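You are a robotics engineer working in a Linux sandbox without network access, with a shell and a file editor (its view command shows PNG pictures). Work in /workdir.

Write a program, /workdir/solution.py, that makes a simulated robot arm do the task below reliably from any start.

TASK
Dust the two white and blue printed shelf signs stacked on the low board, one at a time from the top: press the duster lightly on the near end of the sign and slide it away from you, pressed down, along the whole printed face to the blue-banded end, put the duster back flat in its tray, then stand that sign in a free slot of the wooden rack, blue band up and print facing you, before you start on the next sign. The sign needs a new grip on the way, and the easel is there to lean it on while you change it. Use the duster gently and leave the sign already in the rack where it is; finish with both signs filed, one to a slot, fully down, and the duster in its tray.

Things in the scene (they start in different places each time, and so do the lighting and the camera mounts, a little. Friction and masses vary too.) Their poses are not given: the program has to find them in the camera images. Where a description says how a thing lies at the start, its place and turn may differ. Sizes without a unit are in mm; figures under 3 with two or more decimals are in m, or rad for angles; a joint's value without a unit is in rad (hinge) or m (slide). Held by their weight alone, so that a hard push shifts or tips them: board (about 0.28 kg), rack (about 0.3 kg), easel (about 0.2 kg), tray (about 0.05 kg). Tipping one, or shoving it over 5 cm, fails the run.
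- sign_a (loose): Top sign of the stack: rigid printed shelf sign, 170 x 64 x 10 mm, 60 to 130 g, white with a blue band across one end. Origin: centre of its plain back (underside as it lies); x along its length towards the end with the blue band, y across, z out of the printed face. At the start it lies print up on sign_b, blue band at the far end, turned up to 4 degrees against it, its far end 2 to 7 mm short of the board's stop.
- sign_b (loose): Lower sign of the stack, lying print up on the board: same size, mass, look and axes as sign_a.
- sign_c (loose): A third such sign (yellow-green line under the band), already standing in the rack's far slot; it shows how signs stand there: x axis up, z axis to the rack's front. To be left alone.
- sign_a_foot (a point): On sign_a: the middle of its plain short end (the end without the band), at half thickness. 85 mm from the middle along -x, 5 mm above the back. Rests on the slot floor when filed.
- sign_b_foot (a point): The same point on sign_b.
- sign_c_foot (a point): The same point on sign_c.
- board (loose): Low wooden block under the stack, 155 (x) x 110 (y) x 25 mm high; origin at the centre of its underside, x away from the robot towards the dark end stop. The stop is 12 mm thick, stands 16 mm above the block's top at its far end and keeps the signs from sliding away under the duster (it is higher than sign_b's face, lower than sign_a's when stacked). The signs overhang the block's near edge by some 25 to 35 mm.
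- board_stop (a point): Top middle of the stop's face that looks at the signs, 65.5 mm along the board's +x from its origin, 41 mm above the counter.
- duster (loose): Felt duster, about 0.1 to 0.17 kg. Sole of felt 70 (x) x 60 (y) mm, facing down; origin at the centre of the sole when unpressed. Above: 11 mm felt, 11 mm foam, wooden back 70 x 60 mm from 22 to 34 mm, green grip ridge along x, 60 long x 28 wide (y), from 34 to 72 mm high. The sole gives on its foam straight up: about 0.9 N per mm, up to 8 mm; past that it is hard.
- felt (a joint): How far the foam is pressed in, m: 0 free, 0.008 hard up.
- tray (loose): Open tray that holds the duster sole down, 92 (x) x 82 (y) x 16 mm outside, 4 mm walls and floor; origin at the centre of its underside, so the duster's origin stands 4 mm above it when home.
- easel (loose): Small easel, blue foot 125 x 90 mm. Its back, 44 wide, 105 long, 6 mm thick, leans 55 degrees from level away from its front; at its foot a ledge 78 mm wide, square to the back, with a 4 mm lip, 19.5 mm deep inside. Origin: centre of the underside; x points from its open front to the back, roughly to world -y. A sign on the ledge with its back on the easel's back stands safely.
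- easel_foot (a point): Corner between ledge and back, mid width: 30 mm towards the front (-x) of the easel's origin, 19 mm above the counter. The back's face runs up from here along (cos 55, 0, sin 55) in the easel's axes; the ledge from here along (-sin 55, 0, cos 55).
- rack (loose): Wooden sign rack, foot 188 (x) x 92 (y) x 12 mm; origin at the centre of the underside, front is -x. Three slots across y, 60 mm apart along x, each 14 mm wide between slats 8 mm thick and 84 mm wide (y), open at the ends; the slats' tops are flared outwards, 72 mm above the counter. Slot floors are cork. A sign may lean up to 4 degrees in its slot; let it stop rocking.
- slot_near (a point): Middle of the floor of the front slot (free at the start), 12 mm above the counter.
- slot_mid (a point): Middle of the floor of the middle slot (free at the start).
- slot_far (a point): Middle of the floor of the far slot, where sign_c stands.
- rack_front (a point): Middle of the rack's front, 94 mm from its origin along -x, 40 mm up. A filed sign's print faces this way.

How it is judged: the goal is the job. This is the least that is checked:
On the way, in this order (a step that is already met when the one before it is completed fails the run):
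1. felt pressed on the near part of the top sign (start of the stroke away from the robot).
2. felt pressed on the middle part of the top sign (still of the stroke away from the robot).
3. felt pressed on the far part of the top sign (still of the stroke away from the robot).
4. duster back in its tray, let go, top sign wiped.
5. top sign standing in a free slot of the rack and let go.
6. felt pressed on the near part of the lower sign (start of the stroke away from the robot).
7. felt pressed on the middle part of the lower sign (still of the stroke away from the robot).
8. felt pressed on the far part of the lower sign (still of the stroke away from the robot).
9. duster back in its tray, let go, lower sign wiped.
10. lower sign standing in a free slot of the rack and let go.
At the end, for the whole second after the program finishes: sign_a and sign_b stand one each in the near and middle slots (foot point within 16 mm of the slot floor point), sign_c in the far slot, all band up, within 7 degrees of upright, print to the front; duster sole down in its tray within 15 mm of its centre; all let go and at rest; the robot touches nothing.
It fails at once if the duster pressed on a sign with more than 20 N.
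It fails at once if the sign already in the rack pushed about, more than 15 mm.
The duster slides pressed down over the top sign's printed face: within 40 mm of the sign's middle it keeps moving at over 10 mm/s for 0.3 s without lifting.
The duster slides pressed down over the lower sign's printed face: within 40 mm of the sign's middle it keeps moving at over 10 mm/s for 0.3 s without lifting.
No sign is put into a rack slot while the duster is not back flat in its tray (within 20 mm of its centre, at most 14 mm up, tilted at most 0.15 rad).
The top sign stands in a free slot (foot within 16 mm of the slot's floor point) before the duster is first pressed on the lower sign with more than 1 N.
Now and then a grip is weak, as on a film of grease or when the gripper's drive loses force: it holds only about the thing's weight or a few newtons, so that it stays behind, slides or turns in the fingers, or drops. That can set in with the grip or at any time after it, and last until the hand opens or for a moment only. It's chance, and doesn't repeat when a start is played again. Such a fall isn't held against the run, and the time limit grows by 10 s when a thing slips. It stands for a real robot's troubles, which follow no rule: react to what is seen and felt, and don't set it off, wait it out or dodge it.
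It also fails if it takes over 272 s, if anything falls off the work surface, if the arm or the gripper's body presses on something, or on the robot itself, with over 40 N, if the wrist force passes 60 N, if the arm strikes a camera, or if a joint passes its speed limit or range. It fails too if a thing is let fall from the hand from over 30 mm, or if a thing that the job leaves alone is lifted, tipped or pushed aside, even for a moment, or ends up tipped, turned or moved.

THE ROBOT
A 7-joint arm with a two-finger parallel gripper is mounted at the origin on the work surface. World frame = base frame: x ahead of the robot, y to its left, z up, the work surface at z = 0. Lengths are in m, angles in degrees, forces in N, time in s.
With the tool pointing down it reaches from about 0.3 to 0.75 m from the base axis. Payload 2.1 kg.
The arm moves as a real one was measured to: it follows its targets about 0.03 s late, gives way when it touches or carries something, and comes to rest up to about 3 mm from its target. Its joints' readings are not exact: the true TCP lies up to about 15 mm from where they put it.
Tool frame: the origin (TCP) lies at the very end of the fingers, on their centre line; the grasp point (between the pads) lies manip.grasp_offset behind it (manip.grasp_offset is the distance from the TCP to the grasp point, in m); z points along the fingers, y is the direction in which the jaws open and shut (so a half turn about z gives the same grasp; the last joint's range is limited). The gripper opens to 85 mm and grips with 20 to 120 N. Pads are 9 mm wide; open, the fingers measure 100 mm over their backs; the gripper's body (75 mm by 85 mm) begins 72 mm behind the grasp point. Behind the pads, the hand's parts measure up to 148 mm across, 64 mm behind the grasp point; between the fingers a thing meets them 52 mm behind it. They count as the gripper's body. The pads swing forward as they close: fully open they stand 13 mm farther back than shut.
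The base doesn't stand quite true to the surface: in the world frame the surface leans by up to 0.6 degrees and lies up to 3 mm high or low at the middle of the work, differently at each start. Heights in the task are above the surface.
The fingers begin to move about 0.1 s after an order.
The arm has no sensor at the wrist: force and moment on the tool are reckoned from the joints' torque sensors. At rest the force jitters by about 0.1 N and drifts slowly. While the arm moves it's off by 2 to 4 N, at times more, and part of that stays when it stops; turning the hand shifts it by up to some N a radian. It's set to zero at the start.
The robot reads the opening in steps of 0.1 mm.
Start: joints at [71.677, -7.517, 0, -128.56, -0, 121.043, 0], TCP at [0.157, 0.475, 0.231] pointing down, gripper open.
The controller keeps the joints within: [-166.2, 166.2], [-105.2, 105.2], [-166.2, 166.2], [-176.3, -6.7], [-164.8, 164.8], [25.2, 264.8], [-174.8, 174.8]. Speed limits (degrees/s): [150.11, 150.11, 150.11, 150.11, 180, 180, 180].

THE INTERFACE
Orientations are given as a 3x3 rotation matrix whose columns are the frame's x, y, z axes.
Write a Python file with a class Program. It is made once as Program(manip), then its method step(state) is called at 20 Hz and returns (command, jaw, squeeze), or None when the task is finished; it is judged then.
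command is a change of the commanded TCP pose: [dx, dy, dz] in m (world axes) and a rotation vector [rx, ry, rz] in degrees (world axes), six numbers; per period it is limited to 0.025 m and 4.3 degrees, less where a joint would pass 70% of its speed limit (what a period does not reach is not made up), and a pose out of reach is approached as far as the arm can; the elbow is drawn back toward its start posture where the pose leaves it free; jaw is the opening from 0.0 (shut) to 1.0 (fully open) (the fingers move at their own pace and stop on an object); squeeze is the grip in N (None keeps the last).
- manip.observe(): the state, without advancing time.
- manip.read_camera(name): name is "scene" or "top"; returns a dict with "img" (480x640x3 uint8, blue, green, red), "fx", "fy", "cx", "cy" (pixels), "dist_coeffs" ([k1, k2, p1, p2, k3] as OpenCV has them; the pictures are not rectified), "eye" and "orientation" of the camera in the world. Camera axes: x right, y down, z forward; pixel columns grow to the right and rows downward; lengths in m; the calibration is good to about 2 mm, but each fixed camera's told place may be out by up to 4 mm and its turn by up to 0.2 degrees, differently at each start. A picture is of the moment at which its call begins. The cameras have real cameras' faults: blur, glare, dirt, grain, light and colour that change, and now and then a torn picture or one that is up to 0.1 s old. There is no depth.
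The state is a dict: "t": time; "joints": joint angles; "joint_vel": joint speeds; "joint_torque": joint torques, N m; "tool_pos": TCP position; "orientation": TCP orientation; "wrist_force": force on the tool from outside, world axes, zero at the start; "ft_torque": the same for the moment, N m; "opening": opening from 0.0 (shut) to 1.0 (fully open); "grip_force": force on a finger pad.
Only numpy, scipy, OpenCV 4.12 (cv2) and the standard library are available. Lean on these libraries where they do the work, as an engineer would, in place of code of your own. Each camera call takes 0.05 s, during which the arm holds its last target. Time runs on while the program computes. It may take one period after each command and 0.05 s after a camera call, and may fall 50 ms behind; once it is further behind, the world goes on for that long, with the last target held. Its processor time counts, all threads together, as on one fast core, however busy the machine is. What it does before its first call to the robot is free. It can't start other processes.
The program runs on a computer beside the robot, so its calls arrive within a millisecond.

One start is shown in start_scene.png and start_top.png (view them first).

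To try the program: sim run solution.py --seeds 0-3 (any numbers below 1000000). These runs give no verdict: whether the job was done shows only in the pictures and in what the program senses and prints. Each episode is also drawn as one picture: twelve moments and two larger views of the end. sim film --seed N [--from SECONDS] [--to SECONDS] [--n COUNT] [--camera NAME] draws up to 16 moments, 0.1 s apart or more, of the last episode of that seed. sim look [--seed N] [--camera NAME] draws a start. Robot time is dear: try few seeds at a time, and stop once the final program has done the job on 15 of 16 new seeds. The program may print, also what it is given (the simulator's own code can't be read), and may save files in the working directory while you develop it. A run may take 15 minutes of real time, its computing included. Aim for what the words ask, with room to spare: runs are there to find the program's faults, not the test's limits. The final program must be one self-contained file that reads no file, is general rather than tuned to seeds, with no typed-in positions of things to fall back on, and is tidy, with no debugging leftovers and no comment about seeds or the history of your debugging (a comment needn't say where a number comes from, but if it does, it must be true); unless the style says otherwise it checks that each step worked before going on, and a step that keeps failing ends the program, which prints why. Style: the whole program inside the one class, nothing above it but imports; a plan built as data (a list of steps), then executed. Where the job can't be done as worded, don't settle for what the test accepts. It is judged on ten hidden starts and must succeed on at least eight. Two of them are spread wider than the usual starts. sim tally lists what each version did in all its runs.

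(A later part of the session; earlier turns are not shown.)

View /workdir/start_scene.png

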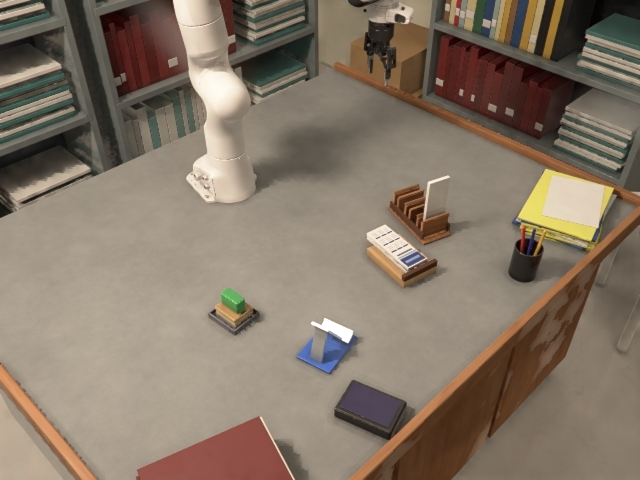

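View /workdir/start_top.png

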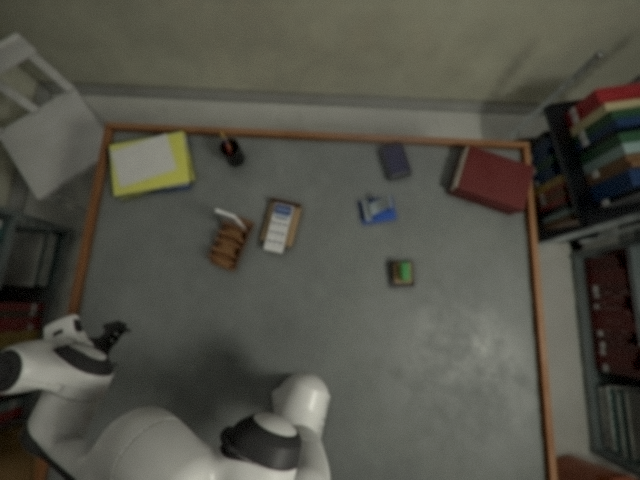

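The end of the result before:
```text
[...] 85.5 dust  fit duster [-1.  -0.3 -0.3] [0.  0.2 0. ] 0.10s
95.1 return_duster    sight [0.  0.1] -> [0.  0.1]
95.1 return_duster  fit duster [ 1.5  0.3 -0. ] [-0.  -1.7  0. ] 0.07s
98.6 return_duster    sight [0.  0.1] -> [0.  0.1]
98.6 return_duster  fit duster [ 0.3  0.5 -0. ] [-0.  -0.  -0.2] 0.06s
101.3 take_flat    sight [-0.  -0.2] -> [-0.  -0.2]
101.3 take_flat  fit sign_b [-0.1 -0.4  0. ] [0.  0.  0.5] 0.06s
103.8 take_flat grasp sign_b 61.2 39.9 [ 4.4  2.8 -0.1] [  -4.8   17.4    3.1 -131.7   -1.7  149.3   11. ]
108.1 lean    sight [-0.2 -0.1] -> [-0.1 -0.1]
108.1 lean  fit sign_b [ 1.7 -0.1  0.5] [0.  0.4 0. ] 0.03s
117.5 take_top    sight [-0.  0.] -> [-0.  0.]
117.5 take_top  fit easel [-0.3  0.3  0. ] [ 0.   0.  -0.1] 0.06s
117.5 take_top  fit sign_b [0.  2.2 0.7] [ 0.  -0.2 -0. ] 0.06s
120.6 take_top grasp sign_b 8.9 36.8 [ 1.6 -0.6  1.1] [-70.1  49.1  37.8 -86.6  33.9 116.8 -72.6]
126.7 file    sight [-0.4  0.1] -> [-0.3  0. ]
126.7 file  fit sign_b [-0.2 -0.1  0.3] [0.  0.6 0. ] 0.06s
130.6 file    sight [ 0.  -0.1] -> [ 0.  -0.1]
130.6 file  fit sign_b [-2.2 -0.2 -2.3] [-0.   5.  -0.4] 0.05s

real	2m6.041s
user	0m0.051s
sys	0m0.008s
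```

```bash
cd /workdir; python3 dev/lg.py 0 82 88 3; python3 dev/lg.py 13 71 74 2;python3 dev/lg.py 8 123 125.5 2; python3 dev/show.py 8 45 130 >/dev/null; cp pics/show.png pics/f.png; python3 dev/show.py 0 30 90 > /dev/null
python3 - <<'E'
import pickle,numpy as np
np.set_printoptions(precision=0,suppress=True)
for s in (0,8,9,13):
    L=pickle.load(open(f'data/r{s}.pkl','rb'))[0];Q=np.array([l[1]['joints'] for l in L]);print(s,Q.min(0),Q.max(0));p=0
    for l in L:
        v=abs(l[1]['joint_vel'])/[150,150,150,150,180,180,180]
        if v.max()>.6 and l[1]['t']>p+1: p=l[1]['t'];print('  ',p,l[0],v.argmax(),l[1]['joints'])
E
```

View /workdir/pics/f.png

View /workdir/pics/show.png

```text
82.03 take_duster/move [ 611.8 -239.9   42.1] [-0.   0.3  0. ] F [ 1.8 -2.5  1. ] g 26.6 37.3
82.18 take_duster/move [ 612.  -240.    42.8] [ 0.2  0.2 -4.2] F [ 1.5 -2.5  0.1] g 27.3 17.7
82.33 take_duster/move [ 612.9 -240.6   49.5] [  1.1  -0.4 -10. ] F [ 2.9 -2.5 -2.1] g 27.3 16.0
82.48 take_duster/move [ 612.5 -240.3   65.8] [ 0.7 -0.1 -6.1] F [ 2.2 -3.7  0.2] g 27.3 11.7
82.63 take_duster/move [ 611.9 -240.    76.5] [ 0.1  0.2 -0.3] F [ 3.  -3.8  0.3] g 25.3 39.9
82.78 dust/travel/move [ 611.7 -240.    76.8] [-0.1 -0.3 -0.2] F [ 3.4 -3.9 -1.1] g 25.3 39.9
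82.93 dust/travel/move [ 612.  -238.5   76.5] [ 1.  -5.4 -0.9] F [ 3.7 -4.3 -1.3] g 25.3 39.9
83.08 dust/travel/move [ 610.7 -227.8   76.4] [  1.8 -12.9  -2.2] F [ 3.1 -5.  -1.6] g 25.3 39.9
83.23 dust/travel/move [ 608.5 -202.3   78.9] [  3.2 -18.9  -1.7] F [ 4.3 -5.  -1.8] g 25.3 39.9
83.38 dust/travel/move [ 604.5 -163.5   81.2] [  4.2 -23.1  -2. ] F [ 1.6 -4.2 -2.1] g 25.3 39.9
83.53 dust/travel/move [ 598.9 -115.1   84.2] [  4.5 -25.8  -2.1] F [ 3.4 -4.4 -0.6] g 25.3 39.9
83.68 dust/travel/move [592.4 -60.8  87.9] [  4.2 -25.2  -1.9] F [ 2.9 -4.5 -1.8] g 25.3 39.9
83.83 dust/travel/move [585.7  -7.1  91.1] [  3.4 -22.5  -1.8] F [ 2.8 -4.3 -1.7] g 25.3 39.9
83.98 dust/travel/move [579.7  40.9  94.1] [  2.4 -17.7  -1.5] F [ 2.6 -4.4 -1.1] g 25.3 39.9
84.13 dust/travel/move [575.5  78.1  96.3] [  1.8 -11.8  -1.3] F [ 3.3 -4.8 -2.8] g 25.3 39.9
84.28 dust/travel/move [572.5 102.8  97.4] [ 0.9 -5.3 -1.3] F [ 3.2 -5.  -1.7] g 25.3 39.9
84.43 dust/travel/move [570.9 113.9  97.9] [ 0.1 -0.8 -1.3] F [ 2.9 -4.  -1.2] g 25.3 39.9
84.58 dust/look/settle/wait [570.9 115.7  98.1] [ 0.1  0.5 -1. ] F [ 2.2 -4.7 -0.4] g 25.3 39.9
84.73 dust/look/settle/wait [570.9 115.3  98.1] [ 0.1  0.  -1.1] F [ 2.4 -4.9 -0.7] g 25.3 39.9
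84.88 dust/look/settle [570.9 115.1  98.1] [ 0.1 -0.1 -1.1] F [ 2.4 -5.1 -0.7] g 25.3 39.9
85.03 dust/look/settle [570.9 115.3  98.6] [ 0.1  0.1 -0.6] F [ 2.3 -5.6 -0.9] g 25.3 39.9
85.18 dust/look/wait [570.9 115.2  99.1] [ 0.1 -0.1 -0.1] F [ 2.5 -5.2 -0.8] g 25.3 39.9
85.63 dust/move [571. 115.  99.] [ 1.4 -1.5  3.8] F [ 2.7 -5.7 -0.7] g 25.3 39.9
85.78 dust/move [567.1 116.8  93.4] [ 1.1 -3.4  9.2] F [ 2.7 -5.1  0.2] g 25.3 39.9
85.93 dust/move [564.9 121.   82.3] [ 0.1 -0.5  2. ] F [ 1.8 -4.7  3.3] g 25.3 40.6
86.08 dust/slide [565.7 120.5  83.4] [ 1.  -1.   4.9] F [ 1.9 -4.8  4.1] g 25.3 40.4
86.23 dust/slide [565.  120.8  82.4] [ 0.3 -0.7  5.6] F [ 2.7 -4.3  4.2] g 25.3 40.5
86.38 dust/slide [565.2 120.7  81.3] [ 0.5 -0.8  6.3] F [ 2.6 -4.5  5. ] g 25.3 40.6
86.53 dust/slide [565.4 120.5  81.1] [ 0.7 -1.   7.8] F [ 2.2 -5.   8.8] g 25.3 41.0
86.68 dust/slide [565.6 120.4  81. ] [ 0.9 -1.1  9.4] F [ 1.4 -5.5 11.9] g 25.3 41.3
71.00 file/move [511.9 324.5 236.7] [-0.1 -0.9  0.9] F [ 2.5 -3.9 -0.5] g 8.9 36.2
71.10 file/move [512.  324.2 235.8] [-0.2 -1.6  5.8] F [ 2.8 -4.  -0.3] g 8.9 36.2
71.20 file/move [511.2 324.6 231.4] [-1.2 -1.5  5.6] F [ 2.2 -3.   0.4] g 8.9 36.2
71.30 file/settle/wait [511.3 325.1 224.9] [-1.1 -1.1 -0.6] F [ 1.5 -2.4 -3. ] g 8.9 36.2
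71.40 file/settle/wait [511.7 325.1 223.8] [-0.7 -1.  -1.8] F [ 1.7 -2.8 -2.5] g 8.9 36.2
71.50 file/settle/wait [512.7 325.1 225.1] [ 0.2 -1.  -0.5] F [ 3.  -1.6 -1.6] g 8.9 36.2
71.60 file/settle [512.5 325.4 225.3] [ 0.  -0.7 -0.3] F [ 2.7 -1.9 -1.9] g 8.9 36.2
71.70 file/settle [512.4 325.7 225. ] [-0.1 -0.4 -0.5] F [ 2.8 -2.2 -1.9] g 8.9 36.2
71.80 file/settle [512.5 325.8 224.9] [ 0.1 -0.3 -0.7] F [ 2.6 -2.1 -2. ] g 8.9 36.2
71.90 file/feel [512.5 325.8 225.2] [ 0.  -0.3  0.9] F [ 2.6 -2.4 -1.5] g 8.9 36.2
72.00 file/feel [512.4 326.  224.9] [-0.  -0.2  3.1] F [ 2.4 -2.3 -1.3] g 8.9 36.2
72.10 file/feel [511.9 325.8 223.1] [-0.5 -0.3  3.8] F [ 2.6 -1.6 -0.4] g 8.9 36.2
72.20 file/feel [511.4 325.7 220.4] [-1.  -0.4  3.6] F [ 2.9 -2.1 -0.4] g 8.9 36.2
72.30 file/feel [511.6 325.6 217.7] [-0.8 -0.6  3.3] F [ 2.5 -2.5 -0.5] g 8.9 36.2
72.40 file/feel [511.6 325.7 215.4] [-0.8 -0.5  3.5] F [ 1.9 -1.6 -0.8] g 8.9 36.2
72.50 file/feel [511.5 325.8 213. ] [-0.9 -0.3  3.7] F [ 1.7 -1.5 -0.8] g 8.9 36.2
72.60 file/feel [511.7 326.  211. ] [-0.8 -0.2  1. ] F [ 2.4 -2.7  3.5] g 8.9 36.7
72.70 file/release/wait [512.1 326.  211. ] [-0.3 -0.1  1.1] F [ 1.8 -2.2 -0. ] g 8.9 36.3
72.80 file/release/fingers [512.  326.1 210.6] [-0.5 -0.   0.6] F [ 2.  -1.8 -1.5] g 8.9 36.2
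72.90 file/release/fingers [512.  326.  210.1] [-0.5 -0.2  0.1] F [ 2.1 -1.8 -1.2] g 8.9 36.2
73.00 file/release/fingers [512.5 326.1 210.4] [ 0.  -0.   0.4] F [ 2.4 -2.  -0.1] g 22.2 0.0
73.10 file/release/fingers [512.5 326.1 210.8] [ 0.1 -0.   0.8] F [ 1.8 -2.3 -0.4] g 32.0 0.0
73.20 file/release/fingers [512.4 326.2 210.7] [-0.1  0.1  0.7] F [ 1.8 -2.  -0.4] g 32.0 0.0
73.30 file/release/move [512.4 326.1 210.5] [-0.1  0.5  0.2] F [ 2.  -1.9 -0.7] g 32.0 0.0
73.40 file/release/move [512.6 325.6 210.8] [-0.5  2.6 -1.6] F [ 1.9 -1.9 -1.1] g 32.0 0.0
73.50 file/release/move [513.5 323.2 213. ] [-0.8  5.8 -3.5] F [ 2.1 -1.5 -1.9] g 32.0 0.0
73.60 file/release/move [515.4 317.7 218.1] [-0.7  8.3 -4.5] F [ 1.6 -0.4 -1.4] g 32.0 0.0
73.70 file/release/move [517.3 309.1 224.8] [-0.7  8.9 -4.8] F [ 1.4 -3.1 -1.2] g 32.0 0.0
73.80 file/release/move [519.4 299.1 232.3] [-0.5  7.6 -3.9] F [ 1.5 -3.  -1.3] g 32.0 0.0
73.90 file/release/move [521.3 289.9 239.2] [-0.1  5.4 -2.3] F [ 1.7 -3.2 -1.6] g 32.0 0.0
74.00 file/release/move [522.6 283.5 244.2] [ 0.3  3.1 -0.4] F [ 1.3 -3.2 -1.3] g 32.0 0.0
123.03 file/settle/wait [492.3 277.4 224.5] [ 0.7 -0.6 -1.4] F [ 2.4  1.  -4.2] g 8.7 35.2
123.12 file/settle [492.4 277.6 225.3] [ 0.8 -0.4 -0.6] F [ 2.4  1.3 -4.3] g 8.7 35.2
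123.22 file/settle [492.3 277.9 225.5] [ 0.6 -0.1 -0.4] F [ 2.2  1.2 -3.8] g 8.7 35.2
123.33 file/settle [492.2 278.  225.7] [ 0.6  0.  -0.2] F [ 2.5  1.  -3.8] g 8.7 35.2
123.42 file/settle [492.1 278.  225.7] [ 0.5 -0.  -0.2] F [ 2.1  0.8 -3.9] g 8.7 35.2
123.53 file/feel [491.8 278.  225.5] [0.1 0.  2.1] F [ 2.1  1.2 -3.6] g 8.7 35.2
123.62 file/feel [491.  277.6 223.9] [-0.6 -0.4  3. ] F [ 2.4  1.4 -3.2] g 8.7 35.2
123.72 file/feel [490.5 277.4 221.2] [-1.1 -0.5  2.8] F [ 1.8  1.1 -3.5] g 8.7 35.2
123.83 file/feel [490.8 277.6 218.3] [-0.9 -0.4  2.3] F [ 1.4  0.9 -3.4] g 8.7 35.2
123.92 file/feel [491.  277.6 215.8] [-0.7 -0.4  2.3] F [ 1.6  0.1 -3.8] g 8.7 35.2
124.03 file/feel [490.9 277.5 213.5] [-0.7 -0.5  2.6] F [ 1.3  0.  -4. ] g 8.7 35.2
124.12 file/feel [490.8 277.6 211.1] [-0.8 -0.4  2.6] F [ 0.9  0.3 -3.1] g 8.7 35.2
124.22 file/feel [490.8 277.6 208.5] [-0.8 -0.4  2.5] F [ 0.1 -0.2 -3.2] g 8.7 35.2
124.33 file/feel [491.4 278.  207.7] [-0.2  0.   1. ] F [ 0.5 -0.3  0.5] g 8.7 35.7
124.42 file/release/wait [491.5 277.9 207.8] [-0.1 -0.1  1.1] F [ 0.6 -0.3 -1.2] g 8.7 35.6
124.53 file/release/fingers [491.5 278.  207.8] [-0.2  0.   1.1] F [ 0.8  0.1 -2. ] g 8.7 35.5
124.62 file/release/fingers [491.4 278.2 207.9] [-0.2  0.2  1.2] F [ 0.9  0.3 -2.5] g 8.7 35.4
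124.72 file/release/fingers [491.4 278.3 207.9] [-0.3  0.3  1.3] F [ 1.   0.4 -2.3] g 22.1 0.0
124.83 file/release/fingers [491.4 278.3 208. ] [-0.2  0.3  1.3] F [ 0.9  0.3 -2.3] g 32.0 0.0
124.92 file/release/fingers [491.4 278.3 208. ] [-0.2  0.3  1.4] F [ 1.1  0.6 -2.3] g 32.0 0.0
125.03 file/release/move [491.4 278.3 208.1] [-0.2  0.7  1. ] F [ 0.7  0.2 -2.2] g 32.0 0.0
125.12 file/release/move [491.6 278.1 208.1] [ 0.2  2.6 -1.6] F [ 0.5  0.7 -2.2] g 32.0 0.0
125.22 file/release/move [492.8 275.7 209.5] [ 1.7  4.9 -5.6] F [ 1.7  1.3 -2.7] g 32.0 0.0
125.33 file/release/move [493.2 271.  215.4] [ 2.6  6.8 -7.5] F [ 1.9  1.4 -3.5] g 32.0 0.0
125.42 file/release/move [492.6 264.2 224.9] [ 2.6  7.5 -6.9] F [ 1.9  0.4 -3. ] g 32.0 0.0
0 [ -48.  -12.  -32. -161.  -83.   90.  -68.] [ 72.  35.  29. -91.  27. 163. 149.]
   59.2667 take_top/travel/move 6 [  -4.   -8.  -10. -149.  -59.  139.   98.]
8 [ -78.   -9.  -31. -143.  -96.  100. -109.] [ 72.  51.  39. -67.  57. 168. 137.]
   56.6083 take_top/travel/move 6 [ -14.   15.  -12. -124.  -75.  163.   97.]
   109.4 take_top/travel/move 6 [ -13.   15.  -13. -124.  -76.  162.  100.]
9 [ -59.  -18.  -38. -144.  -59.  109. -111.] [ 72.  46.  35. -74.  44. 157. 123.]
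   56.0917 take_top/travel/move 6 [  -3.   22.  -16. -112.  -40.  149.   77.]
   112.7083 take_top/travel/move 6 [  -3.   22.  -17. -112.  -40.  148.   77.]
13 [-101.   -8.  -33. -142. -112.  108. -128.] [ 72.  54.  71. -86.  66. 179. 144.]
   50.1167 lean/travel/move 6 [   3.   11.  -10. -134.  -30.  156.   45.]
   57.5833 take_top/travel/move 6 [ -17.   13.   -7. -128.  -98.  169.  112.]
   105.6917 lean/travel/move 6 [   3.   12.  -10. -134.  -27.  156.   43.]
   113.5083 take_top/travel/move 6 [ -16.   13.   -8. -128.  -97.  169.  112.]
```

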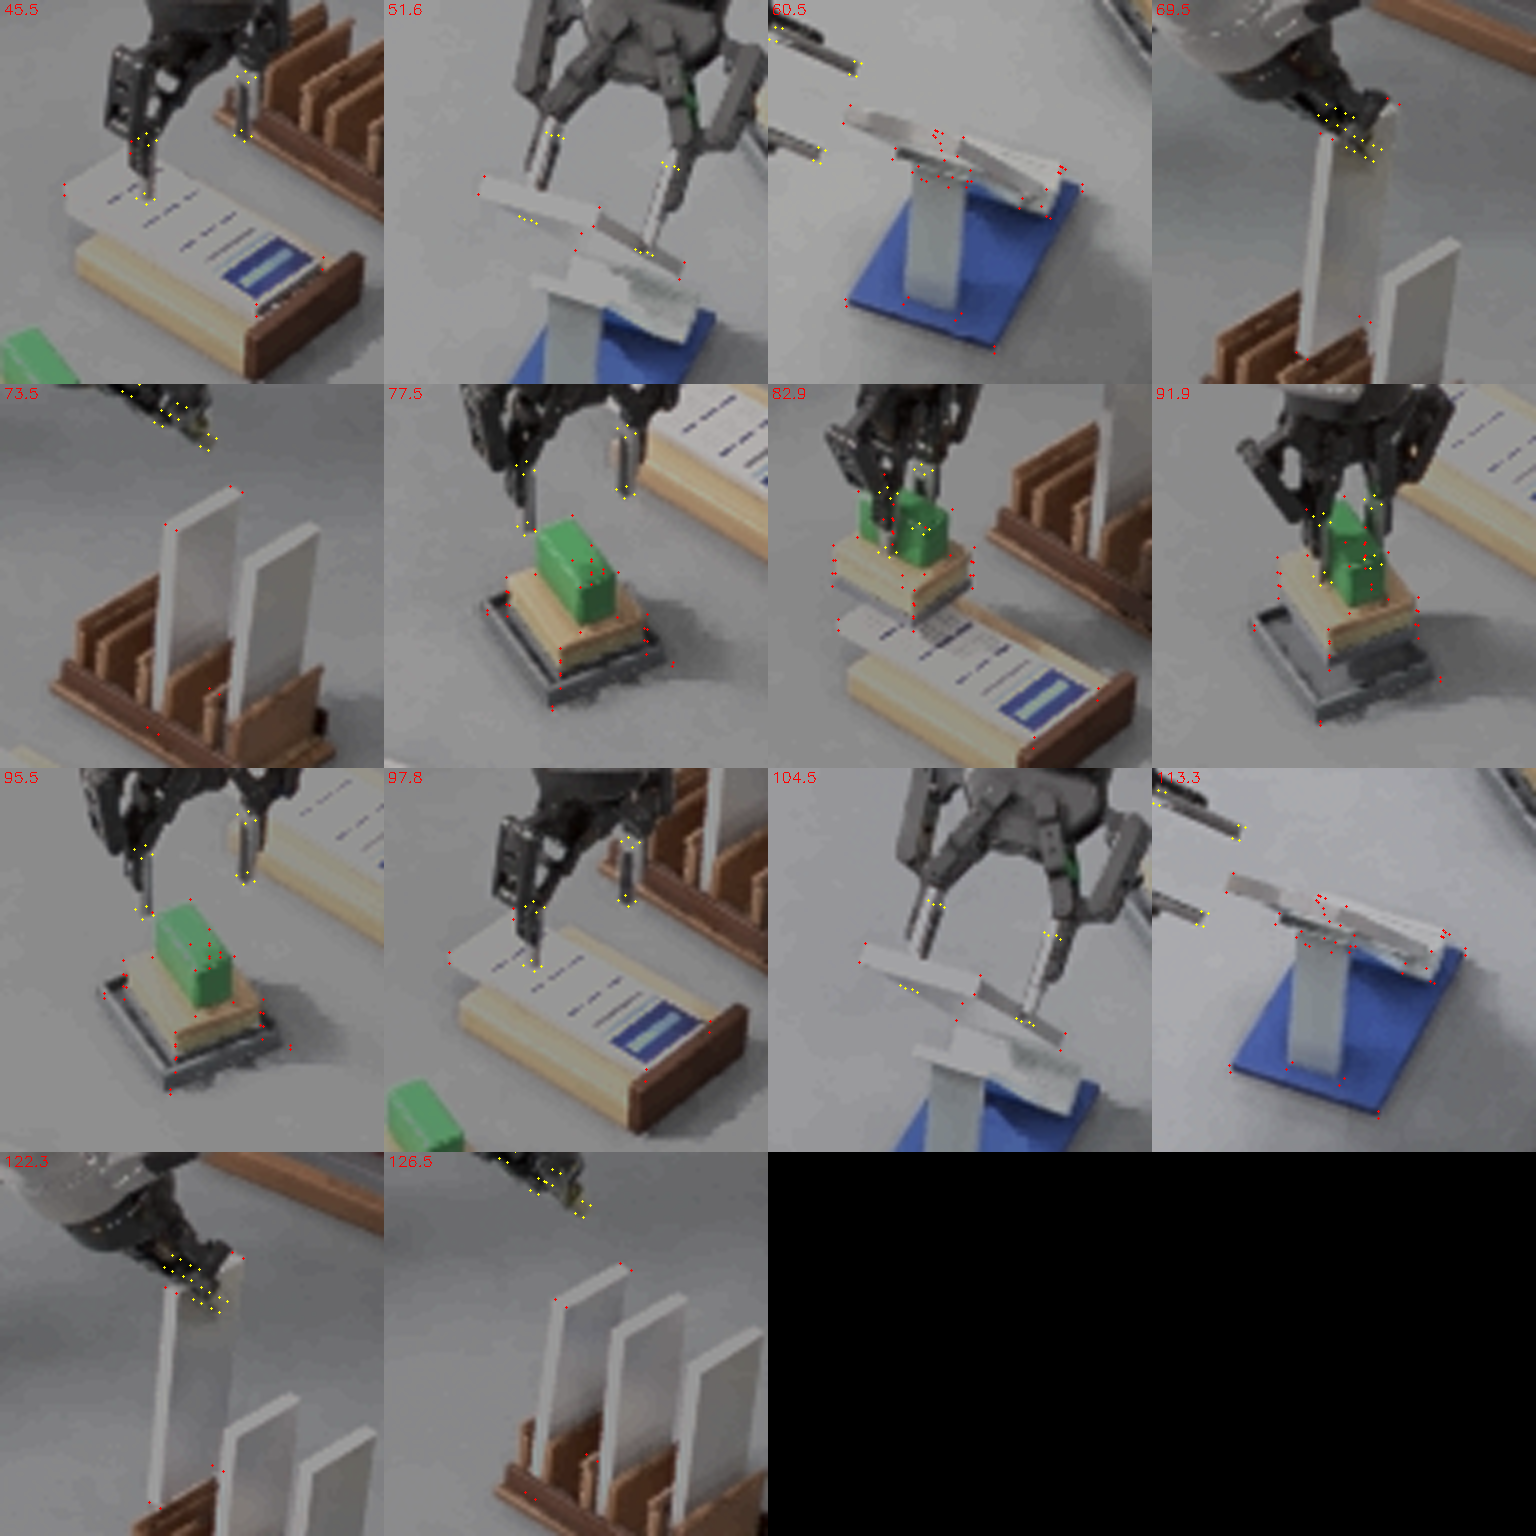

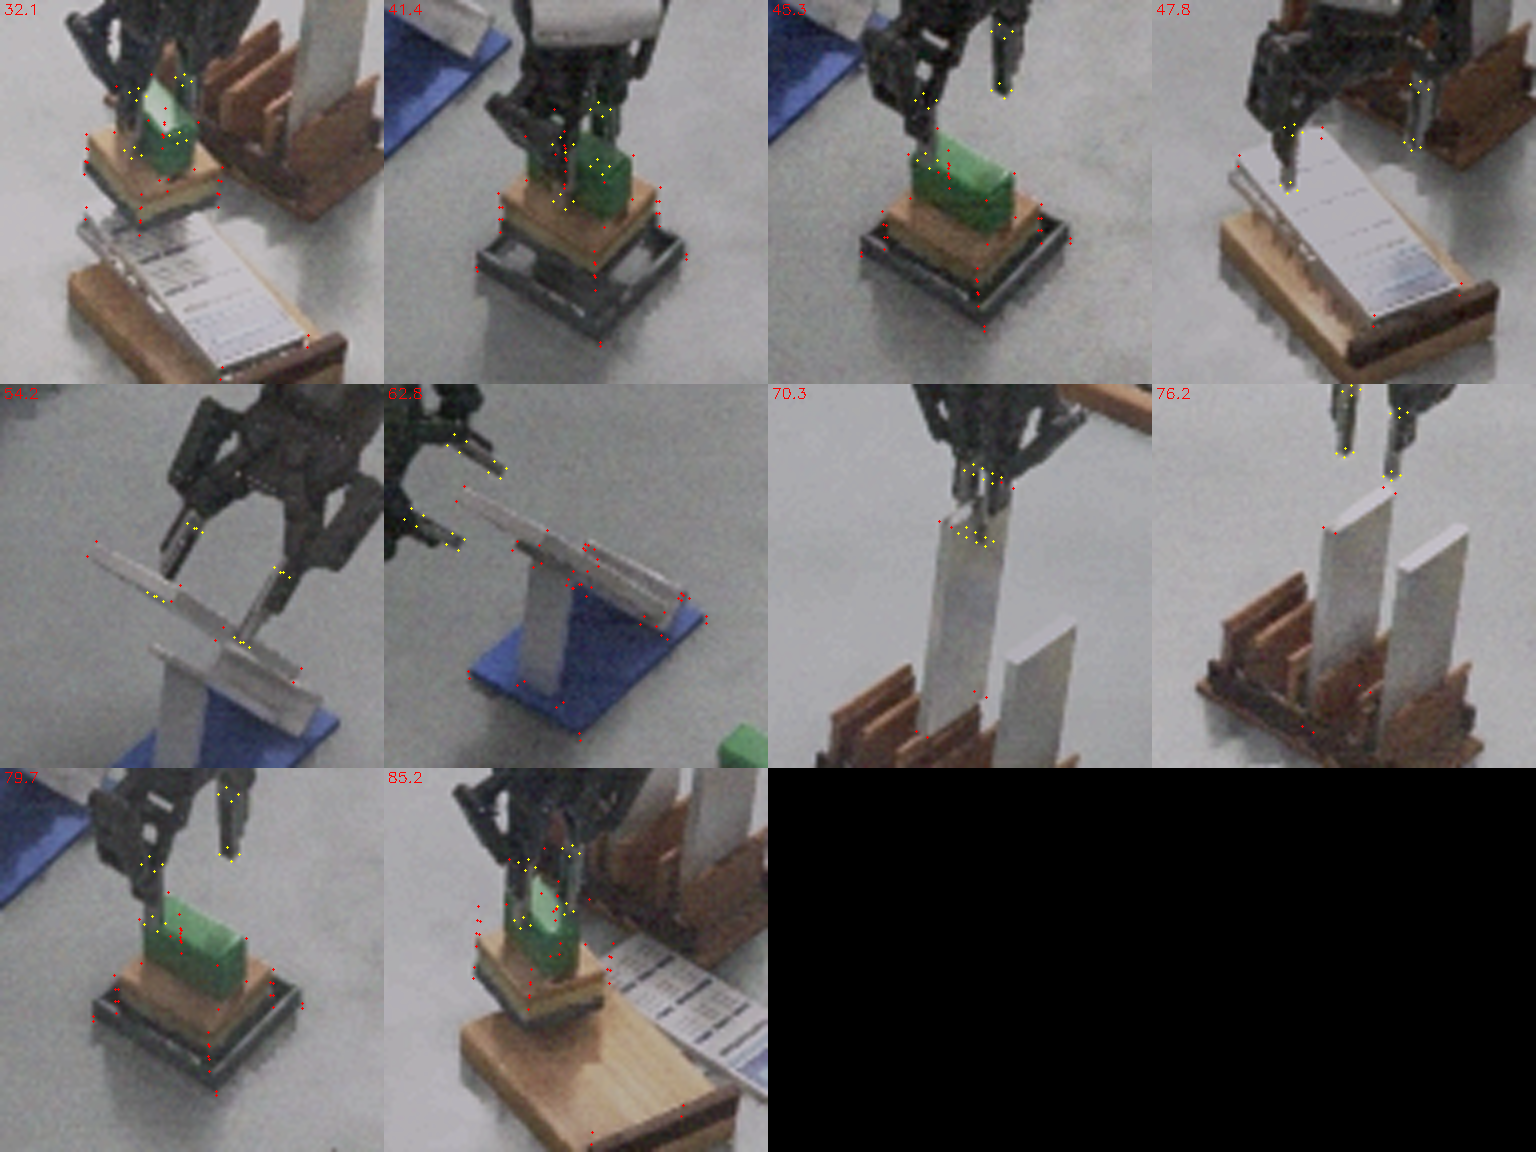

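```bash
cd /workdir; cat > dev/film.sh <<'E'
#!/bin/bash
sim film --seed $1 --from $2 --to $3 --n ${4:-6} --camera ${5:-scene} | awk '{print $2}' | xargs -I{} cp {} pics/f.png
E
chmod +x dev/film.sh; dev/film.sh 0 49.8 52.4 9; python3 dev/lg.py 0 49.8 52 2
cat > dev/a1.py <<'E'
import sys,pickle,numpy as np,cv2
sys.path.insert(0,'.'); from solution import Program
np.set_printoptions(precision=2,suppress=True,linewidth=200)
P=Program(None);T=[]
for s in (2,0,9,8,13):
  log,fits,S,out=pickle.load(open(f'data/r{s}.pkl','rb'))
  for t,V,b0,b,sl,held in fits:
    if held and held!='duster' and abs(b[held][1][2,0])>.95:
        v=V[0];v.image=np.float32((v.image-100.)/60);c=dict(b)
        P.refine([v],c,{held:(3,3,4,0,3,3),'rack':(3,3,0,0,0,2),'sign_c':(0,4,3,0,3,0)},(1,1,0,0,0,0,0,0))
        print(s,t,[(n,P.difference(np.linalg.inv(b[n][1])@c[n][1],np.eye(4))*np.repeat([1000,57.3],3)) for n in(held,'rack')])
        R=c['rack'][1];print('   c in rack: foot',(np.linalg.inv(R)@c['sign_c'][1]@[-.085,0,.005,1])[:3]*1000,(np.linalg.inv(R)@c['sign_c'][1]@[.085,0,.005,1])[:3]*1000)
        L=[l for l in log if t<l[1]['t']<t+6 and 'feel' in l[0]];i=[k for k,l in enumerate(log) if l is L[-1]][0]
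        for l in log[i-3:i+3]: print('      ',l[1]['wrist_force']@R[:3,:3],l[1]['ft_torque']@R[:3,:3],np.degrees(P.difference(l[2],l[3])[3:])@R[:3,:3],P.difference(l[2],l[3])[:3]@R[:3,:3]*1000)
E
python3 dev/a1.py
```

View /workdir/pics/f.png

```text
49.80 lat/grasp/grasp/settle [621.  103.7  31.1] [ 0.5 -0.1 -0.2] F [ 3.2 -4.3  0.4] g 85.0 0.0
49.90 at/grasp/grasp/fingers [620.7 103.6  31.2] [ 0.3 -0.1 -0.1] F [ 3.2 -4.8  0.4] g 85.0 0.0
50.00 at/grasp/grasp/fingers [620.7 103.6  31.3] [ 0.2 -0.1  0. ] F [ 3.3 -4.8  0.3] g 79.1 0.0
50.10 at/grasp/grasp/fingers [620.7 103.6  31.2] [ 0.2 -0.1  0. ] F [ 3.7 -4.7  0.5] g 64.2 0.0
50.20 at/grasp/grasp/fingers [621.1 103.9  33.2] [0.7 0.2 1.9] F [ 2.9 -4.8 -0. ] g 61.3 39.8
50.30 take_flat/move [620.  103.6  32. ] [-0.5 -0.1  0.6] F [ 3.6 -4.7 -0.1] g 61.3 39.8
50.40 take_flat/move [620.1 103.6  32. ] [-0.4 -0.1 -1. ] F [ 3.4 -4.5  0.2] g 61.3 39.8
50.50 take_flat/move [620.3 103.5  32.4] [-0.2 -0.2 -5.1] F [ 3.  -4.7 -1.1] g 61.3 39.8
50.60 take_flat/move [621.5 103.6  36.4] [ 1.  -0.1 -8. ] F [ 3.  -5.  -1.8] g 61.3 39.8
50.70 take_flat/move [621.3 103.6  44.6] [ 0.9 -0.1 -7.1] F [ 3.3 -5.6 -1. ] g 61.3 39.8
50.80 take_flat/move [621.1 103.6  53.6] [ 0.6 -0.1 -3.9] F [ 2.8 -5.9 -1.3] g 61.3 39.8
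50.90 take_flat/move [620.6 103.5  59.4] [ 0.2 -0.2 -1.3] F [ 2.8 -5.1 -1.5] g 61.3 39.8
51.00 take_flat/move [620.5 103.5  61.1] [ 0.  -0.2 -0.2] F [ 2.9 -5.5 -1.4] g 61.3 39.8
51.10 lean/travel/move [620.4 103.5  61. ] [ 0.1  0.  -0.2] F [ 2.8 -5.5 -1.9] g 61.3 39.8
51.20 lean/travel/move [620.4 103.2  61. ] [ 1.2  1.5 -0.6] F [ 2.8 -5.4 -1.8] g 61.3 39.8
51.30 lean/travel/move [620.  101.6  60.9] [ 3.4  4.2 -1.5] F [ 3.1 -4.1 -1.8] g 61.3 39.8
51.40 lean/travel/move [617.   96.8  61.2] [ 5.   6.9 -2.5] F [ 3.4 -4.7 -2.4] g 61.3 39.8
51.50 lean/travel/move [611.5  88.4  63.3] [ 6.4  9.6 -2.5] F [ 3.9 -3.6 -1.2] g 61.3 39.8
51.60 lean/travel/move [604.4  76.6  66.2] [ 8.4 12.5 -2.4] F [ 5.  -5.1 -0.6] g 61.3 39.8
51.70 lean/travel/move [594.7  60.8  68.9] [10.1 15.1 -3.1] F [ 2.7 -6.6 -1.4] g 61.3 39.8
51.80 lean/travel/move [583.   41.6  72.2] [11.6 17.3 -3.7] F [ 3.8 -5.9 -0.6] g 61.3 39.8
51.90 lean/travel/move [569.3  19.4  76.5] [12.7 19.1 -3.8] F [ 1.7 -6.3 -1.5] g 61.3 39.8
52.00 lean/travel/move [553.9  -5.1  81.3] [13.2 20.3 -3.8] F [ 2.7 -6.4  1.3] g 61.3 39.8
2 69.675 [('sign_a', array([ 0.11,  0.25,  0.1 ,  0.  , -0.16,  0.03])), ('rack', array([-0.4 ,  1.07,  0.  ,  0.  ,  0.  ,  0.11]))]
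   c in rack: foot [62.32 -0.88 11.94] [ 60.13  -0.9  181.93]
       [0.8  0.26 0.75] [-0.39 -0.12  0.02] [-0.09  0.23  0.06] [-1.   -0.91  3.09]
       [0.34 0.47 0.46] [-0.37 -0.1   0.04] [-0.09  0.23  0.06] [-0.98 -0.91  3.09]
       [-0.05  0.72  2.77] [-0.4   0.14  0.08] [-0.02  0.17  0.04] [-0.71 -0.54  3.57]
       [-0.48  0.36  4.54] [-0.24  0.14  0.05] [0.   0.13 0.04] [-0.6  -0.32  1.  ]
       [-0.5   0.33  2.4 ] [-0.42  0.12  0.05] [-0.    0.12  0.04] [-0.56 -0.27  1.1 ]
       [-0.61  0.29  2.24] [-0.34  0.19  0.04] [-0.02  0.1   0.03] [-0.46 -0.4   1.13]
0 70.35 [('sign_a', array([-1.  ,  0.08,  0.38, -0.  ,  0.32, -0.29])), ('rack', array([-0.66,  0.84,  0.  ,  0.  ,  0.  , -0.22]))]
   c in rack: foot [62.43 -0.81 11.98] [ 61.97  -0.83 181.98]
       [-2.55  0.67 -0.71] [0.06 0.46 0.01] [-0.08  0.06 -0.03] [-0.6  -0.52  3.  ]
       [-2.59  0.8  -1.2 ] [0.09 0.42 0.  ] [-0.08  0.06 -0.03] [-0.59 -0.51  3.  ]
       [-3.04  0.47 -0.03] [ 0.04  0.52 -0.  ] [-0.08  0.06 -0.03] [-0.6  -0.51  3.  ]
       [-2.9   0.62  1.86] [0.07 0.63 0.01] [-0.04 -0.02 -0.03] [-0.08 -0.46  1.  ]
       [-3.23  0.34  1.5 ] [-0.    0.67  0.02] [-0.03 -0.03 -0.03] [-0.01 -0.5   1.03]
       [-3.29  0.06  1.52] [-0.04  0.65  0.02] [-0.02 -0.02 -0.02] [-0.06 -0.41  1.05]
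9 68.075 [('sign_a', array([-0.28,  0.02,  0.14,  0.  ,  0.1 ,  0.05])), ('rack', array([-0.11,  1.6 ,  0.  ,  0.  ,  0.  ,  0.14]))]
   c in rack: foot [59.75  0.11 12.04] [ 61.22   0.16 182.04]
       [-0.96  1.41 -2.78] [-0.66 -0.21 -0.21] [-0.21  0.27  0.05] [-0.99 -0.81  3.37]
       [-1.07 -0.2   2.51] [-0.2  -0.03 -0.06] [-0.18  0.23  0.02] [-0.73 -0.74  3.78]
       [-1.3   0.34  1.04] [-0.32  0.01 -0.08] [-0.12  0.18 -0.  ] [-0.46 -0.77  5.07]
       [-1.39 -0.1   3.03] [-0.14  0.08 -0.04] [-0.09  0.17 -0.01] [-0.43 -0.81  1.  ]
       [-1.4   0.5  -0.28] [-0.43  0.1  -0.05] [-0.07  0.15 -0.02] [-0.3  -0.89  1.13]
       [-1.27  0.59 -1.38] [-0.54 -0.07 -0.1 ] [-0.08  0.14 -0.01] [-0.3  -0.8   1.21]
9 124.6917 [('sign_b', array([-0.1 ,  0.21,  0.2 ,  0.  ,  0.12, -0.24])), ('rack', array([-0.01,  1.35,  0.  ,  0.  ,  0.  ,  0.08]))]
   c in rack: foot [59.78  1.3  12.03] [ 60.99   1.34 182.03]
       [-1.35  0.69 -2.71] [-0.73 -0.09 -0.15] [-0.24  0.2  -0.04] [-0.59 -0.91  2.68]
       [-1.28  1.14 -2.87] [-0.71 -0.11 -0.17] [-0.24  0.2  -0.04] [-0.6  -0.92  2.68]
       [-1.58  0.46  0.11] [-0.46  0.11 -0.09] [-0.18  0.14 -0.09] [-0.12 -0.83  3.47]
       [-2.09  0.25  2.33] [-0.2   0.05 -0.12] [-0.12  0.09 -0.09] [ 0.04 -0.78  1.  ]
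       [-2.13 -0.04  0.53] [-0.42  0.09 -0.1 ] [-0.08  0.07 -0.11] [ 0.18 -0.81  1.09]
       [-2.07  0.03  0.24] [-0.45  0.06 -0.12] [-0.08  0.07 -0.11] [ 0.17 -0.79  1.09]
8 69.5167 [('sign_a', array([-0.29,  0.06,  0.09,  0.  ,  1.54, -1.86])), ('rack', array([ 0.08,  0.35,  0.  ,  0.  ,  0.  , -0.24]))]
   c in rack: foot [59.42 -1.06 12.06] [ 61.52  -1.13 182.05]
       [ 1.14 -0.09 -3.53] [-0.91 -0.19  0.06] [0.03 0.25 0.04] [-1.    0.04  2.94]
       [ 1.06 -0.47 -3.47] [-0.93 -0.2   0.09] [0.04 0.25 0.04] [-0.98  0.01  2.9 ]
       [1.   0.   0.12] [-0.23 -0.2   0.07] [0.04 0.25 0.04] [-0.93 -0.03  2.86]
       [ 1.52 -0.54  0.15] [-0.59 -0.13  0.13] [ 0.16  0.21 -0.01] [-0.57  0.42  1.  ]
       [ 1.42 -0.6  -0.6 ] [-0.62 -0.1   0.16] [ 0.17  0.17 -0.02] [-0.37  0.37  1.03]
       [ 1.6  -0.46 -0.98] [-0.62 -0.1   0.16] [ 0.15  0.15 -0.03] [-0.28  0.29  1.07]
8 122.3083 [('sign_b', array([ 0.22,  0.2 ,  0.27, -0.  ,  1.  , -0.93])), ('rack', array([ 0.16,  0.55,  0.  ,  0.  ,  0.  , -0.29]))]
   c in rack: foot [59.32 -1.23 12.06] [ 61.52  -1.3  182.05]
       [ 0.41  0.42 -3.11] [-0.92 -0.15  0.01] [-0.09  0.1   0.03] [-0.81 -0.47  2.57]
       [ 0.07 -0.18 -3.2 ] [-0.94 -0.13  0.03] [-0.09  0.1   0.04] [-0.78 -0.47  2.53]
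       [0.48 0.42 0.55] [-0.34 -0.12 -0.02] [-0.03  0.09  0.01] [-0.59 -0.23  2.95]
       [ 0.52 -0.26  0.46] [-0.48 -0.06  0.07] [ 0.06  0.02 -0.02] [-0.25 -0.01  1.  ]
       [ 0.52 -0.27 -0.86] [-0.62 -0.08  0.07] [ 0.07  0.01 -0.03] [-0.13 -0.05  1.05]
       [ 0.61 -0.24 -1.17] [-0.72 -0.08  0.09] [ 0.08  0.01 -0.04] [-0.12 -0.07  1.08]
13 70.7333 [('sign_a', array([-1.21, -0.32, -0.07,  0.  ,  0.96, -1.78])), ('rack', array([-0.02,  0.36,  0.  ,  0.  ,  0.  , -0.  ]))]
   c in rack: foot [60.77 -4.56 12.03] [ 61.84  -4.56 182.03]
       [ 1.59 -1.79 -0.76] [-1.64 -0.19  0.14] [0.07 0.12 0.14] [-0.94 -0.18  3.61]
       [ 1.3  -1.86 -0.81] [-1.63 -0.16  0.13] [0.07 0.12 0.15] [-0.98 -0.11  3.66]
       [ 1.58 -2.67 -1.11] [-1.69 -0.17  0.13] [0.06 0.12 0.14] [-0.98 -0.12  3.66]
       [ 1.74 -3.11  3.49] [-0.97 -0.16  0.2 ] [0.14 0.11 0.1 ] [-0.78  0.02  1.  ]
       [ 1.64 -2.59  0.18] [-1.32 -0.13  0.17] [0.2  0.07 0.04] [-0.4  -0.01  1.11]
       [ 1.25 -2.49 -0.05] [-1.38 -0.12  0.15] [0.17 0.06 0.04] [-0.33 -0.06  1.06]
13 126.6583 [('sign_b', array([-1.  , -0.12, -0.09,  0.  ,  0.74, -1.27])), ('rack', array([-0.11,  0.4 ,  0.  ,  0.  ,  0.  , -0.08]))]
   c in rack: foot [60.85 -4.49 12.03] [ 61.92  -4.49 182.03]
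       [ 1.6  -3.56 -1.47] [-1.73 -0.19  0.15] [0.01 0.2  0.06] [-0.84 -0.24  3.2 ]
       [ 1.79 -3.23 -1.31] [-1.73 -0.21  0.17] [0.01 0.2  0.06] [-0.88 -0.25  3.21]
       [ 1.85 -3.34 -1.07] [-1.73 -0.2   0.16] [0.01 0.2  0.06] [-0.91 -0.25  3.15]
       [ 1.91 -3.95  1.81] [-1.23 -0.16  0.1 ] [0.12 0.18 0.  ] [-0.56 -0.1   1.  ]
       [ 0.97 -3.46  0.72] [-1.25 -0.05  0.21] [ 0.17  0.15 -0.05] [-0.29 -0.19  1.04]
       [ 0.92 -3.48  0.63] [-1.23 -0.07  0.18] [ 0.15  0.14 -0.04] [-0.3  -0.14  1.04]
```

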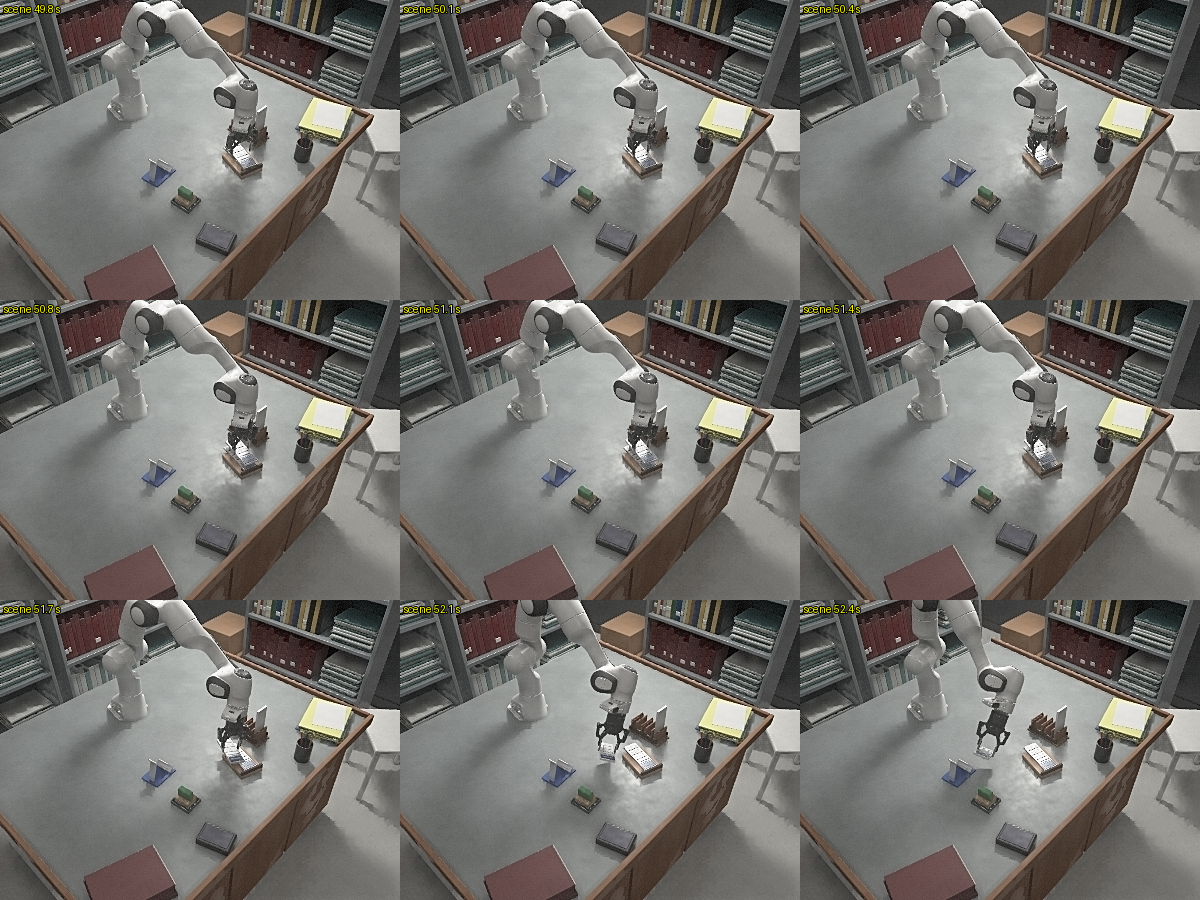

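```bash
cd /workdir; mkdir -p data/keep; cp data/r{0,2,8,9,13}.pkl data/keep/; PYTHONPATH=dev python3 - <<'E'
from ed import *
section('    def compare(','        slopes = np.stack([np.gradient(drawing','''    def paint(self, view, bodies, wanted, soften=0):
        """Draw the bodies with the shades that fit the view best, on a background continued from around them.

        Gives the ray cast, the picture, the painting and the mask of pixels where the two can be compared.
        """
        drawn = self.draw(view, bodies, wanted, 8, 2 if view.name == "top" or soften else 3)
        image, cover = self.blurred(drawn.image, soften), self.blurred(drawn.cover, soften)
        bare = np.dstack([image, np.ones_like(image[..., 0])]) * (cover[..., :1] > 0.97)
        bare = self.blurred(bare, 1.5 + 2 * soften) + 1e-4 * bare.mean((0, 1))
        behind = cover[..., :1] * bare[..., :3] / (bare[..., 3:] + 1e-12)
        used = (cover[..., 0] < 0.995) & (cover @ drawn.known > 0.95)
        shares = cover[used][:, 1:]
        paints = np.linalg.solve(shares.T @ shares + 0.3 * np.eye(shares.shape[1]),
                                 shares.T @ (image - behind)[used] + 0.3 * drawn.paints[1:])
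        return drawn, image, behind + cover[..., 1:] @ paints, used

    def agreement(self, views, bodies, name):
        """How well a body's edges and usual colours show in the views where it is supposed to be; 1 is perfect."""
        def cosine(a, b):
            return (a * b).sum() / np.sqrt((a * a).sum() * (b * b).sum() + 1e-9)

        def edges(image):
            slopes = np.dstack(np.gradient(self.blurred(image, 0.7), axis=(0, 1)))
            return (slopes / np.sqrt(np.linalg.norm(slopes, axis=2, keepdims=True) + 0.02))[near]

        scores = []
        for view in views:
            drawn, image, painting, _ = self.paint(view, bodies, [name])
            near = cv2.dilate(drawn.cover @ (drawn.owners == name), np.ones((3, 3))) > 0.3
            near &= cv2.dilate(drawn.cover @ (drawn.owners == "hand"), np.ones((5, 5))) < 0.2
            plain = self.OPPONENT.sum(1)
            scores.append((cosine(edges(image), edges(painting)), cosine(edges(image), edges(drawn.cover @ drawn.paints))))
        return np.mean(scores, 0)

    def compare(self, view, bodies, wanted, soften):
        """Normal equations for moving the wanted bodies (6 each) and the top picture (2) to match the view."""
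        drawn, image, drawing, used = self.paint(view, bodies, wanted, soften)
''')
E
cat > dev/a2.py <<'E'
import os; os.environ['OMP_NUM_THREADS']=os.environ['OPENBLAS_NUM_THREADS']='1'
import sys,pickle,numpy as np,cv2
sys.path.insert(0,'.'); from solution import Program
from multiprocessing import Pool
np.set_printoptions(precision=2,suppress=True,linewidth=200)
def one(s):
  P=Program(None);o=''
  log,fits,S,out=pickle.load(open(f'data/keep/r{s}.pkl','rb'))
  for t,V,b0,b,sl,held in fits[4:]:
    if t>90: break
    v=V[0];v.image=np.float32((v.image-100.)/60)
    for n in sl:
        if n in('tray','easel'):continue
        r=[]
        for d in ((-.02,0,0),(0,0,-.02),(0,.03,0),(-.05,-.06,.04)):
            c=dict(b);c[n]=(b[n][0],b[n][1]@P.pose(d));P.refine([v],c,{n:sl[n]},(1.5,1,0,0));r.append(P.agreement([v],c,n))
        o+=f"{s} {t:5.1f} {n} {'held' if held==n else '    '} tilt{np.degrees(np.arccos(min(1,b[n][1][2,2]))):3.0f} {P.agreement([v],b,n)}  {np.array(r)[:,0]} {np.array(r)[:,1]}\n"
  return o
print(''.join(Pool(4).map(one,(0,8,9,13))))
E
python3 dev/a2.py
```

```text
0  26.3 duster      tilt  0 [0.81 0.66]  [0.5  0.55 0.43 0.41] [ 0.32  0.1  -0.03  0.09]
0  32.1 sign_a      tilt  0 [0.64 0.31]  [0.53 0.   0.53 0.15] [0.2  0.   0.27 0.04]
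0  32.1 duster held tilt  2 [0.84 0.74]  [0.5  0.61 0.41 0.47] [ 0.26  0.02  0.14 -0.05]
0  41.4 duster held tilt  1 [0.79 0.67]  [0.34 0.65 0.33 0.38] [0.14 0.2  0.12 0.05]
0  45.3 duster      tilt  0 [0.83 0.71]  [0.46 0.53 0.46 0.41] [0.3  0.15 0.   0.08]
0  47.8 sign_a      tilt  0 [0.84 0.47]  [0.74 0.   0.5  0.29] [0.19 0.   0.32 0.07]
0  54.2 sign_a held tilt 55 [ 0.81 -0.11]  [0.68 0.65 0.41 0.16] [-0.09  0.37  0.    0.04]
0  62.8 sign_a      tilt 56 [0.78 0.07]  [0.78 0.41 0.62 0.4 ] [ 0.02  0.17  0.21 -0.02]
0  70.3 sign_a held tilt 90 [0.88 0.03]  [0.75 0.15 0.34 0.23] [-0.11 -0.03  0.17  0.05]
0  76.2 sign_a      tilt 90 [0.85 0.35]  [0.82 0.21 0.39 0.44] [ 0.01 -0.22  0.29  0.07]
0  79.7 duster      tilt  0 [0.82 0.71]  [0.5  0.54 0.45 0.38] [0.34 0.11 0.   0.07]
0  85.2 sign_b      tilt  0 [0.46 0.04]  [0.4  0.62 0.49 0.21] [-0.09 -0.1   0.13 -0.  ]
0  85.2 duster held tilt  0 [0.44 0.02]  [0.26 0.73 0.38 0.62] [-0.09  0.55  0.05 -0.05]
8  25.4 duster      tilt  0 [0.8  0.66]  [0.57 0.48 0.48 0.45] [0.36 0.19 0.03 0.  ]
8  30.8 sign_a      tilt  0 [0.85 0.64]  [0.61 0.89 0.5  0.35] [ 0.39  0.72  0.3  -0.03]
8  30.8 duster held tilt  0 [0.81 0.63]  [0.38 0.56 0.5  0.72] [ 0.13  0.11  0.14 -0.08]
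8  39.6 duster held tilt  1 [0.75 0.6 ]  [0.56 0.53 0.34 0.42] [ 0.22  0.19  0.01 -0.01]
8  43.1 duster      tilt  0 [0.8  0.66]  [0.58 0.49 0.49 0.46] [ 0.34  0.21  0.03 -0.01]
8  45.5 sign_a      tilt  0 [0.9  0.73]  [0.61 0.9  0.48 0.25] [0.4  0.74 0.32 0.03]
8  51.6 sign_a held tilt 55 [0.81 0.35]  [0.62 0.61 0.23 0.09] [ 0.28  0.1  -0.05 -0.  ]
8  60.5 sign_a      tilt 56 [ 0.73 -0.1 ]  [0.72 0.54 0.51 0.34] [-0.09  0.05  0.02  0.02]
8  69.5 sign_a held tilt 90 [0.93 0.59]  [0.71 0.45 0.62 0.24] [ 0.3  -0.21  0.17  0.09]
8  73.5 sign_a      tilt 90 [0.91 0.69]  [0.88 0.32 0.49 0.24] [ 0.42 -0.29  0.34  0.15]
8  77.5 duster      tilt  0 [0.84 0.73]  [0.59 0.49 0.48 0.47] [ 0.41  0.22 -0.02 -0.03]
8  82.9 sign_b      tilt  0 [0.88 0.77]  [0.5  0.49 0.41 0.41] [0.47 0.3  0.25 0.03]
8  82.9 duster held tilt  0 [0.83 0.68]  [0.39 0.58 0.5  0.74] [ 0.17  0.13  0.14 -0.1 ]
9  23.6 duster      tilt  0 [0.86 0.76]  [0.63 0.58 0.44 0.57] [ 0.46  0.28 -0.04  0.01]
9  29.1 sign_a      tilt  0 [0.59 0.29]  [0.47 0.86 0.58 0.23] [ 0.25 -0.25  0.24  0.06]
9  29.1 duster held tilt  0 [0.84 0.72]  [0.43 0.63 0.35 0.57] [ 0.22  0.07  0.15 -0.13]
9  38.4 duster held tilt  1 [0.81 0.74]  [0.44 0.58 0.29 0.44] [ 0.23  0.18  0.03 -0.05]
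9  42.0 duster      tilt  0 [0.86 0.76]  [0.63 0.54 0.45 0.59] [ 0.46  0.22 -0.05 -0.01]
9  44.8 sign_a      tilt  0 [0.81 0.44]  [0.65 0.82 0.4  0.28] [ 0.13 -0.08  0.19  0.05]
9  51.0 sign_a held tilt 55 [0.88 0.35]  [0.66 0.54 0.35 0.13] [ 0.11  0.17  0.17 -0.09]
9  59.4 sign_a      tilt 56 [0.76 0.45]  [0.69 0.32 0.56 0.48] [ 0.4   0.06  0.39 -0.09]
9  68.1 sign_a held tilt 90 [ 0.96 -0.58]  [0.87 0.73 0.81 0.32] [-0.45  0.5  -0.67  0.06]
9  74.5 sign_a      tilt 89 [0.92 0.25]  [0.86 0.41 0.75 0.41] [0.03 0.2  0.02 0.23]
9  78.8 duster      tilt  0 [0.86 0.76]  [0.61 0.54 0.44 0.57] [ 0.46  0.19 -0.06 -0.  ]
9  84.7 sign_b      tilt  0 [0.72 0.5 ]  [0.61 0.68 0.51 0.24] [0.42 0.09 0.31 0.01]
9  84.7 duster held tilt  0 [0.83 0.72]  [0.43 0.67 0.32 0.58] [ 0.27  0.07  0.14 -0.09]
13  25.3 duster      tilt  0 [0.88 0.85]  [0.68 0.69 0.27 0.44] [ 0.57  0.57 -0.09  0.05]
13  30.6 sign_a      tilt  0 [0.78 0.64]  [0.48 0.56 0.51 0.24] [0.35 0.04 0.39 0.06]
13  30.6 duster held tilt  1 [0.83 0.75]  [0.53 0.63 0.31 0.45] [ 0.18  0.1   0.18 -0.04]
13  39.8 duster held tilt  1 [0.81 0.77]  [0.58 0.59 0.15 0.46] [ 0.31  0.41  0.11 -0.02]
13  43.4 duster      tilt  0 [0.9  0.85]  [0.68 0.7  0.27 0.57] [ 0.56  0.55 -0.09  0.02]
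13  46.1 sign_a      tilt  0 [0.89 0.75]  [0.62 0.53 0.47 0.29] [0.36 0.09 0.31 0.05]
13  52.7 sign_a held tilt 54 [0.89 0.19]  [0.87 0.43 0.49 0.29] [ 0.31 -0.13  0.24 -0.07]
13  61.5 sign_a      tilt 55 [0.91 0.4 ]  [0.87 0.41 0.56 0.71] [ 0.35 -0.16  0.33 -0.29]
13  70.7 sign_a held tilt 89 [ 0.9  -0.13]  [0.77 0.77 0.43 0.24] [-0.25  0.25  0.17 -0.06]
13  74.9 sign_a      tilt 86 [0.89 0.31]  [0.87 0.35 0.35 0.43] [-0.01  0.02  0.06 -0.01]
13  79.8 duster      tilt  0 [0.9  0.86]  [0.67 0.69 0.26 0.58] [ 0.56  0.55 -0.1   0.06]
13  85.5 sign_b      tilt  0 [0.83 0.78]  [0.52 0.49 0.42 0.28] [0.52 0.3  0.34 0.01]
13  85.5 duster held tilt  0 [0.8  0.73]  [0.51 0.65 0.34 0.5 ] [ 0.15  0.1   0.18 -0.06]
```

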